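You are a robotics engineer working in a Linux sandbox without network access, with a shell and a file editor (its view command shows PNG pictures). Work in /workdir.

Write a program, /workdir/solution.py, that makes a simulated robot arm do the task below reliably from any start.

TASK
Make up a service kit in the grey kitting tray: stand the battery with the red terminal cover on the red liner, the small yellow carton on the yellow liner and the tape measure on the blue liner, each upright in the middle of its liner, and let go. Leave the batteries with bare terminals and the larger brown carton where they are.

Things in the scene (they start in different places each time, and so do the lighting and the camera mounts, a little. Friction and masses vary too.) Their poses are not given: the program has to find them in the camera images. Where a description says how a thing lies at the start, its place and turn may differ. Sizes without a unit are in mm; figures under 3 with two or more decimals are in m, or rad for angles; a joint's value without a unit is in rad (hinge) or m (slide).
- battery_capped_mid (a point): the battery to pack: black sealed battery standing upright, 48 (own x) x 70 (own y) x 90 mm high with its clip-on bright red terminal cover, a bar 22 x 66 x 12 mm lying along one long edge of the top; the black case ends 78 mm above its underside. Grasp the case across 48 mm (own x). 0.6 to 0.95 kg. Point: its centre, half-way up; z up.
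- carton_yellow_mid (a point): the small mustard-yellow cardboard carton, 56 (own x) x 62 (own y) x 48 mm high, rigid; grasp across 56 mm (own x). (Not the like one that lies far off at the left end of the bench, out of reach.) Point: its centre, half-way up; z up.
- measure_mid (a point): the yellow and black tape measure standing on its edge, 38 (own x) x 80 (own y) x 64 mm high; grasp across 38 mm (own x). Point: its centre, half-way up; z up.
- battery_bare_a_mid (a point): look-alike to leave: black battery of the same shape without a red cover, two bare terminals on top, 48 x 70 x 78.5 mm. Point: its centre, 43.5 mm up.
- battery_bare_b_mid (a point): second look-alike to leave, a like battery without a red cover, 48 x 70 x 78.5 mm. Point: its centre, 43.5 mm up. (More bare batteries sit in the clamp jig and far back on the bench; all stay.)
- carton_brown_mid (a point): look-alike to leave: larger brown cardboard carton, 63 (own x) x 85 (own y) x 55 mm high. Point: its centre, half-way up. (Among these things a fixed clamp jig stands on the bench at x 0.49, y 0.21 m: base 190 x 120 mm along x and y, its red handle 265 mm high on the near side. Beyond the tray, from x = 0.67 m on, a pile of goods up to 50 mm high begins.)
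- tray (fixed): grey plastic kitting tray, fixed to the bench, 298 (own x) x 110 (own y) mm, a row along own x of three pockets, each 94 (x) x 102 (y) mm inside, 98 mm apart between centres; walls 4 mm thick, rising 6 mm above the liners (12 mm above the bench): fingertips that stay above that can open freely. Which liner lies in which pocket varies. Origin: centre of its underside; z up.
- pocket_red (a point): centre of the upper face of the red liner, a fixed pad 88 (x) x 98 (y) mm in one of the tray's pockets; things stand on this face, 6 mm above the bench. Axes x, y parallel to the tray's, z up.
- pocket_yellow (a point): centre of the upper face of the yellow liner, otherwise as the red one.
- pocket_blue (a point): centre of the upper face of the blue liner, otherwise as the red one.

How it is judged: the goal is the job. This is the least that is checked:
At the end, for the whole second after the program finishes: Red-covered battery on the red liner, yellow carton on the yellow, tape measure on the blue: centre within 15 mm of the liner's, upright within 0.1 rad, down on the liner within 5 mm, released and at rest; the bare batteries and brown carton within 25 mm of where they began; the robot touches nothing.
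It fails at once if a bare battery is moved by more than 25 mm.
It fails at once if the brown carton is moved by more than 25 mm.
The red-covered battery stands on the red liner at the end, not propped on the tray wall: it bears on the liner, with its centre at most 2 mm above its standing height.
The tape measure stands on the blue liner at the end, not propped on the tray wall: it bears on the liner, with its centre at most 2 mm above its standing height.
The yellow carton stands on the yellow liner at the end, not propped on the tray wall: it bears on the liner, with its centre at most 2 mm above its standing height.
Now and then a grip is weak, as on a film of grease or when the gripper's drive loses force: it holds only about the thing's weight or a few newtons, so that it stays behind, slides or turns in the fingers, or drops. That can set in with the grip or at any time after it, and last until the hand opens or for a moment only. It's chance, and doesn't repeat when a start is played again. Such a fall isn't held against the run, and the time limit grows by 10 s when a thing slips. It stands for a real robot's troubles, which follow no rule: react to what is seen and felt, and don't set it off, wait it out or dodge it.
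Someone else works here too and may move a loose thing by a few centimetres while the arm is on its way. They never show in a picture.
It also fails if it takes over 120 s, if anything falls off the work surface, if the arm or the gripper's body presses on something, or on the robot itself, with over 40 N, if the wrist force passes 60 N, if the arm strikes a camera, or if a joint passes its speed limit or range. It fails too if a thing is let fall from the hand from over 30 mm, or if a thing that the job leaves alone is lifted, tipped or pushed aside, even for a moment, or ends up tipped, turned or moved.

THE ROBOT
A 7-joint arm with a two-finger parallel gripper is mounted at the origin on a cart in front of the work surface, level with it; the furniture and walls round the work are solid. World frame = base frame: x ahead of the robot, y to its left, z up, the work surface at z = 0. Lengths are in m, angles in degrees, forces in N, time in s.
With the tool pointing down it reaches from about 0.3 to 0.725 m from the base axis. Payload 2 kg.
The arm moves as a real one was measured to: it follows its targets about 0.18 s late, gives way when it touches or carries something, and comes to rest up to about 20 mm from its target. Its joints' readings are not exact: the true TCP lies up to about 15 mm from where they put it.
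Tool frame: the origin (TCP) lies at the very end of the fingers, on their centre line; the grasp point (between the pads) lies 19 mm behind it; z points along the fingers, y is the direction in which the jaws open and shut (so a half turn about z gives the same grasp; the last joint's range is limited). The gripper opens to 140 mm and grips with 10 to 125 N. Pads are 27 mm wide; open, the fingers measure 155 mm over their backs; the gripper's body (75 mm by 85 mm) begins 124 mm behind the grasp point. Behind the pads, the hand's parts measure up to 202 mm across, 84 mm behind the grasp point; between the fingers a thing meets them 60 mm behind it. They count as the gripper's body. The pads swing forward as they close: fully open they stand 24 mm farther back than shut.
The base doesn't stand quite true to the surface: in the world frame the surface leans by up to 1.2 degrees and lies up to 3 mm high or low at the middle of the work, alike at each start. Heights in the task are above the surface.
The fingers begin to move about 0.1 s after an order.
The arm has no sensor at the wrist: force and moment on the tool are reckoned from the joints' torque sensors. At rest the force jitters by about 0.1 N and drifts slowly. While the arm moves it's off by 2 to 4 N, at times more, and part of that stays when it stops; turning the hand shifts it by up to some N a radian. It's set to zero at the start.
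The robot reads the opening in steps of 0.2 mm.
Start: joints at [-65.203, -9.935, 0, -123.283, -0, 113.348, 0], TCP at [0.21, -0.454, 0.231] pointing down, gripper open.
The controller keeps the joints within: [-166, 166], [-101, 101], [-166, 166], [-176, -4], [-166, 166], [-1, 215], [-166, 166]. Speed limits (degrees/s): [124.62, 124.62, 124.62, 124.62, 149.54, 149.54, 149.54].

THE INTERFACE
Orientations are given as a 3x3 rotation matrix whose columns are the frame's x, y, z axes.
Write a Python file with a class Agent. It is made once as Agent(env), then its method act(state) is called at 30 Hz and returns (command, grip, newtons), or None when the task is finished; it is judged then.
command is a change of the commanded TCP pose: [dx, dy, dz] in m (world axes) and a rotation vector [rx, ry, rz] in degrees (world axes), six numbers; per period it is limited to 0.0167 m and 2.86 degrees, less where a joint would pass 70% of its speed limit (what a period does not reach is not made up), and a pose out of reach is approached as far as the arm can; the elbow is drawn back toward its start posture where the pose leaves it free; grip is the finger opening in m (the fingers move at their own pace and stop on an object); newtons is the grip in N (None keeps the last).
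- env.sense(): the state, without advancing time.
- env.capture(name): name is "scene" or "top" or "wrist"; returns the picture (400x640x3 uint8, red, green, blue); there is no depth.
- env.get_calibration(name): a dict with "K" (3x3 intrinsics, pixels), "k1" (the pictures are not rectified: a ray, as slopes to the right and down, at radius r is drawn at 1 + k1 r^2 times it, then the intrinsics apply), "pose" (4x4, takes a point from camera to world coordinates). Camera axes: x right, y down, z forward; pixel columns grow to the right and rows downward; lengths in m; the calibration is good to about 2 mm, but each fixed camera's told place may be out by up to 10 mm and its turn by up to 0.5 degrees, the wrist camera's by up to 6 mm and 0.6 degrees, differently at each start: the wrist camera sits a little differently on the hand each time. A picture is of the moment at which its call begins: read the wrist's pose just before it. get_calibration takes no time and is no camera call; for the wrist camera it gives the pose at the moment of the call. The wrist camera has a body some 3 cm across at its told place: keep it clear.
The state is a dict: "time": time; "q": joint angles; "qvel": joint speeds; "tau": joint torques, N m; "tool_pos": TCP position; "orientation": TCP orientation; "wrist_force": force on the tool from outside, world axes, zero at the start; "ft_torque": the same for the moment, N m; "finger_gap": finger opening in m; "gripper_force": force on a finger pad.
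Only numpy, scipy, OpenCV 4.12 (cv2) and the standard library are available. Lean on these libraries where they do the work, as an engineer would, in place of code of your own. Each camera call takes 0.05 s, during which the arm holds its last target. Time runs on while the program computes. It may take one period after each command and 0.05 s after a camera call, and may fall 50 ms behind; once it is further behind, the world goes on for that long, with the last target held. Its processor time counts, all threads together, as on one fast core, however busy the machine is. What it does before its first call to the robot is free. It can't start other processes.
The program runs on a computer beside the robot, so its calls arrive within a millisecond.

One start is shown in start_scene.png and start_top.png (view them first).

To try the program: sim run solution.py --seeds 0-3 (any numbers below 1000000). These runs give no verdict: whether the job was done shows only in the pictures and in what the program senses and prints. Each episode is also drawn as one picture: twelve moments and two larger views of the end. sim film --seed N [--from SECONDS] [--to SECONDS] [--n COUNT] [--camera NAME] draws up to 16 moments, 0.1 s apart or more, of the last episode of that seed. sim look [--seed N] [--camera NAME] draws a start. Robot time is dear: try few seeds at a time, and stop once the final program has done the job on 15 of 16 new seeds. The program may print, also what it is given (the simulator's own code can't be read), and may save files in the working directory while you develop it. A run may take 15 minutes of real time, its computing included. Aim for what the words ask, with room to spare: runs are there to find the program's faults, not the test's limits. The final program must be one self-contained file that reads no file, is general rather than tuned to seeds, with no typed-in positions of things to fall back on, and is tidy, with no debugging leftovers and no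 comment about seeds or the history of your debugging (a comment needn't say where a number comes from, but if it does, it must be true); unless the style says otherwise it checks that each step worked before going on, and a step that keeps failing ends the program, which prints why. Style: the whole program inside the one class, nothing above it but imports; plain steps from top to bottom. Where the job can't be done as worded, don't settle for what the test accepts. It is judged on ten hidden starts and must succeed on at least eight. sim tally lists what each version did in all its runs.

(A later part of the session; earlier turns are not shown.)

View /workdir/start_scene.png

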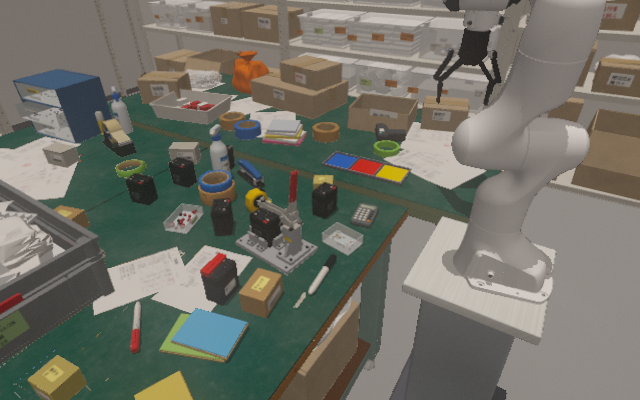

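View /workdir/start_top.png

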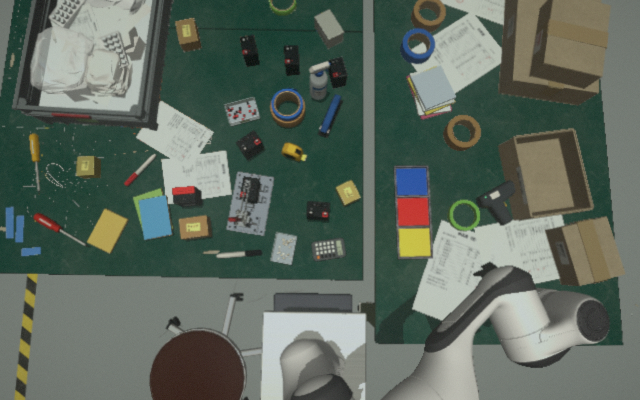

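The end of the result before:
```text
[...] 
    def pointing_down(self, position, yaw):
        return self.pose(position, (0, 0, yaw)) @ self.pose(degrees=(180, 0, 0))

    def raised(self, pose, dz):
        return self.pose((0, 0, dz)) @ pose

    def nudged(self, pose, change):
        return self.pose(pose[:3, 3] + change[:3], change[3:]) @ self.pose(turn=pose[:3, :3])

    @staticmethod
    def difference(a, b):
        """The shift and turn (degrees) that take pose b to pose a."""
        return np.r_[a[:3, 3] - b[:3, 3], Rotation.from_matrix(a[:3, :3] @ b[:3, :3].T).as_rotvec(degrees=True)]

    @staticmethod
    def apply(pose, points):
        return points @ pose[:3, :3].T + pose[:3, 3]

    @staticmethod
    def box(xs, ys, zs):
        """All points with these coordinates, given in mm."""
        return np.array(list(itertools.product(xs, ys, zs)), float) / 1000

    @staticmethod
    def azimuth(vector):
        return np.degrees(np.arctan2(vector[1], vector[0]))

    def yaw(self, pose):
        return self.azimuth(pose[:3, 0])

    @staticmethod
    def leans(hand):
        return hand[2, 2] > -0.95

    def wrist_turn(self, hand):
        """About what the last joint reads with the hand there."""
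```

View /workdir/pics/part_2_1013.png

```bash
cd /workdir; sim film --seed 1013 --camera wrist --from 21.5 --to 24.5 --n 12; sim film --seed 1013 --camera scene --from 22 --to 24 --n 4
```

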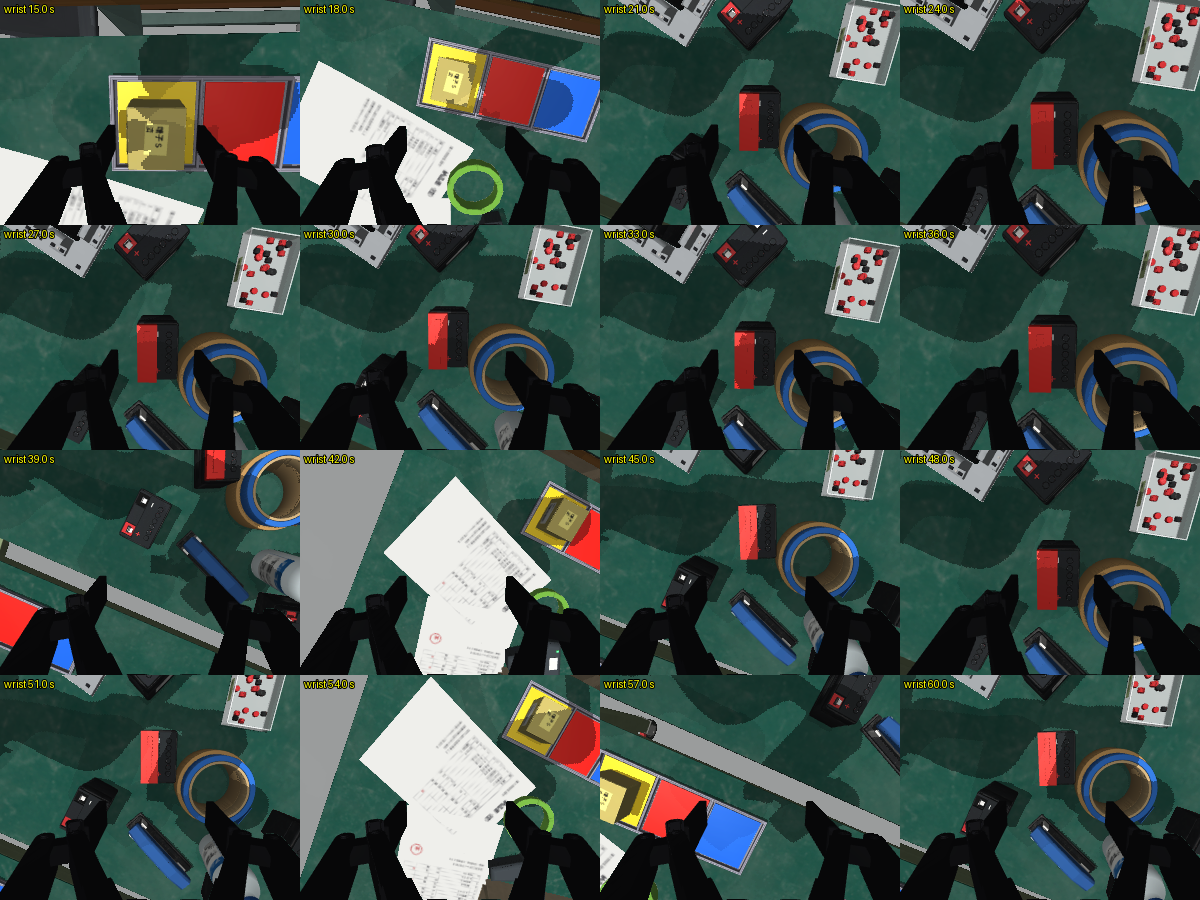

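```text
picture: /workdir/pics/part_3_1013.png
picture: /workdir/pics/part_4_1013.png
```

View /workdir/pics/part_3_1013.png

View /workdir/pics/part_4_1013.png

```bash
cd /workdir; sim tally
```

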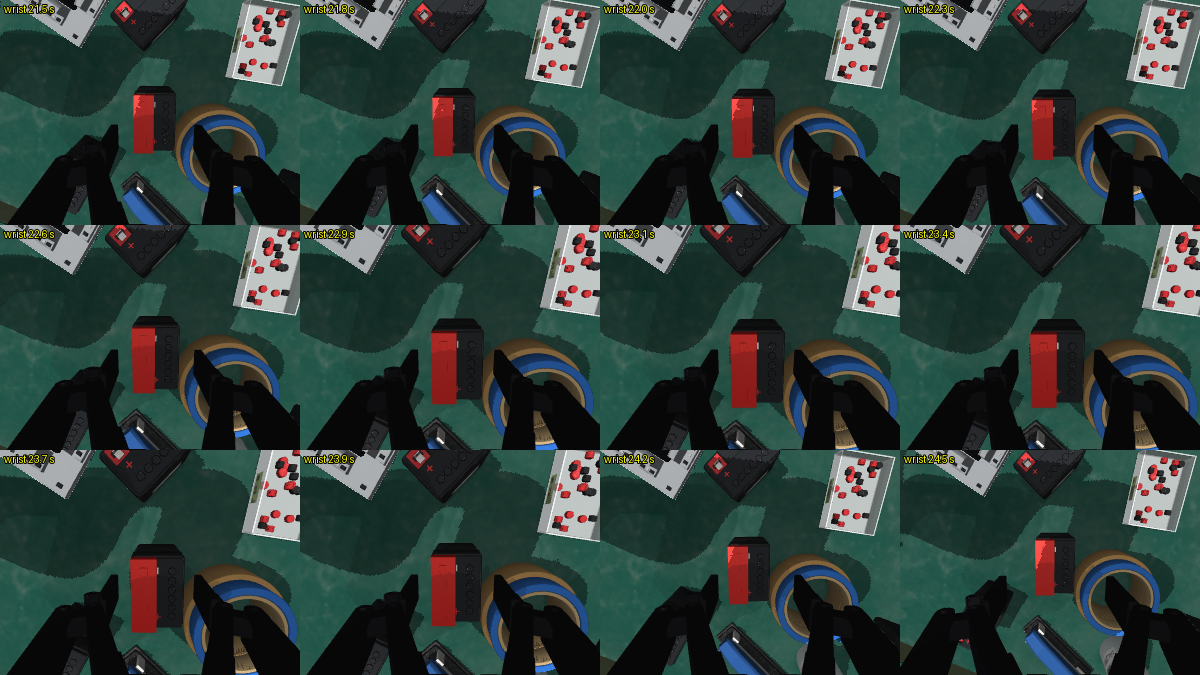

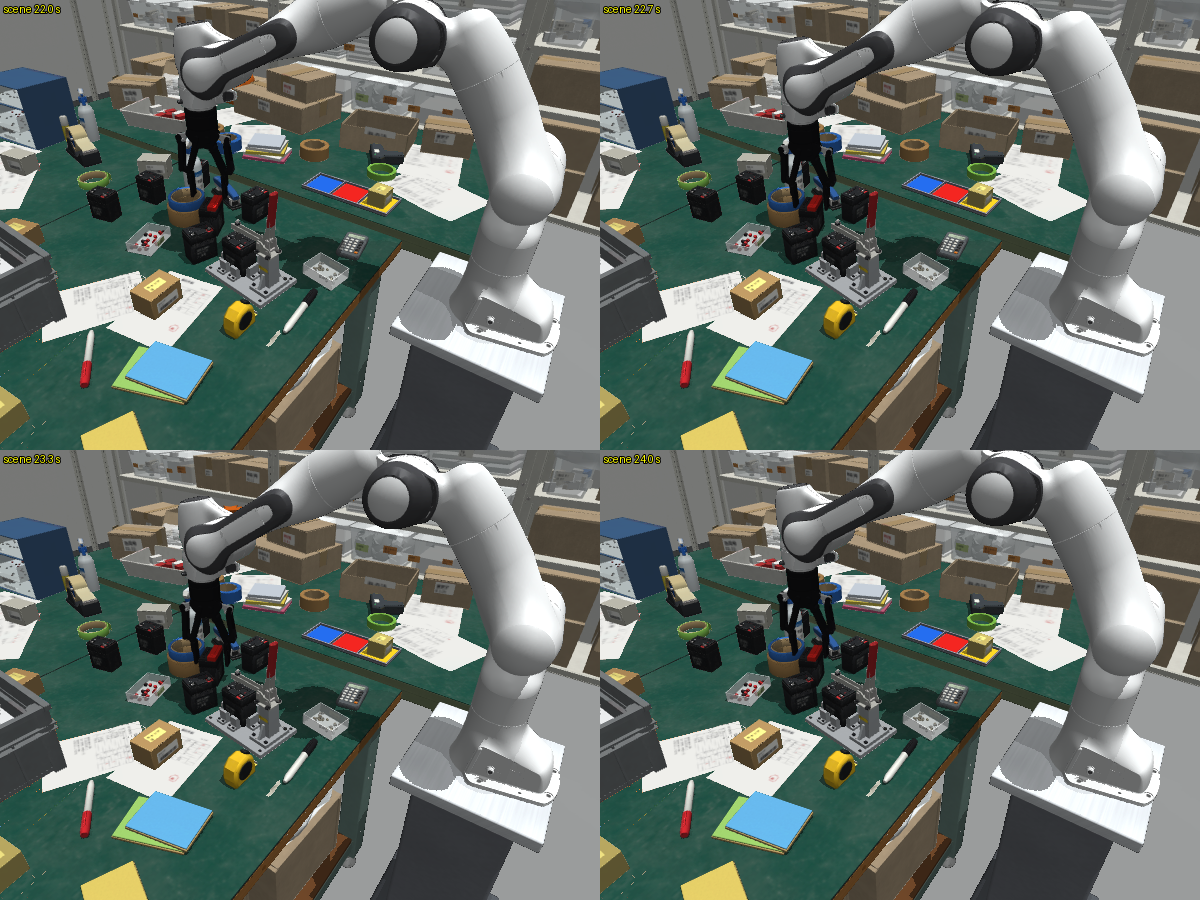

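```text
versions 1-11: 26 runs
version 12, dev_10.py: 1 runs, on seeds 10; peak wrist force 10 N, highest fall 0 mm, largest shift of a thing to be left alone 0 mm
version 13, dev_3.py: 1 runs, on seeds 3; peak wrist force 3 N, highest fall 0 mm, largest shift of a thing to be left alone 0 mm
version 14, dev_12.py: 1 runs, on seeds 12; peak wrist force 3 N, highest fall 0 mm, largest shift of a thing to be left alone 0 mm
version 15, dev_3.py: 1 runs, on seeds 3; peak wrist force 3 N, highest fall 0 mm, largest shift of a thing to be left alone 0 mm
version 16, dev_12.py: 1 runs, on seeds 12; peak wrist force 7 N, highest fall 1 mm, largest shift of a thing to be left alone 0 mm
version 17, dev_14.py: 1 runs, on seeds 14; peak wrist force 10 N, highest fall 0 mm, largest shift of a thing to be left alone 0 mm
version 18, dev_11.py: 1 runs, on seeds 11; peak wrist force 8 N, highest fall 0 mm, largest shift of a thing to be left alone 0 mm
version 19, dev_14.py: 1 runs, on seeds 14; peak wrist force 10 N, highest fall 0 mm, largest shift of a thing to be left alone 0 mm
version 20, dev_12.py: 1 runs, on seeds 12; peak wrist force 7 N, highest fall 0 mm, largest shift of a thing to be left alone 0 mm
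version 21, dev.py: 1 runs, on seeds 18; peak wrist force 11 N, highest fall 6 mm, largest shift of a thing to be left alone 0 mm
version 22, dev.py: 1 runs, on seeds 19; peak wrist force 20 N, highest fall 66 mm, largest shift of a thing to be left alone 0 mm
version 23, solution.py as it stands: 16 runs, on seeds 1000-1015; peak wrist force 12 N, highest fall 0 mm, largest shift of a thing to be left alone 0 mm
```

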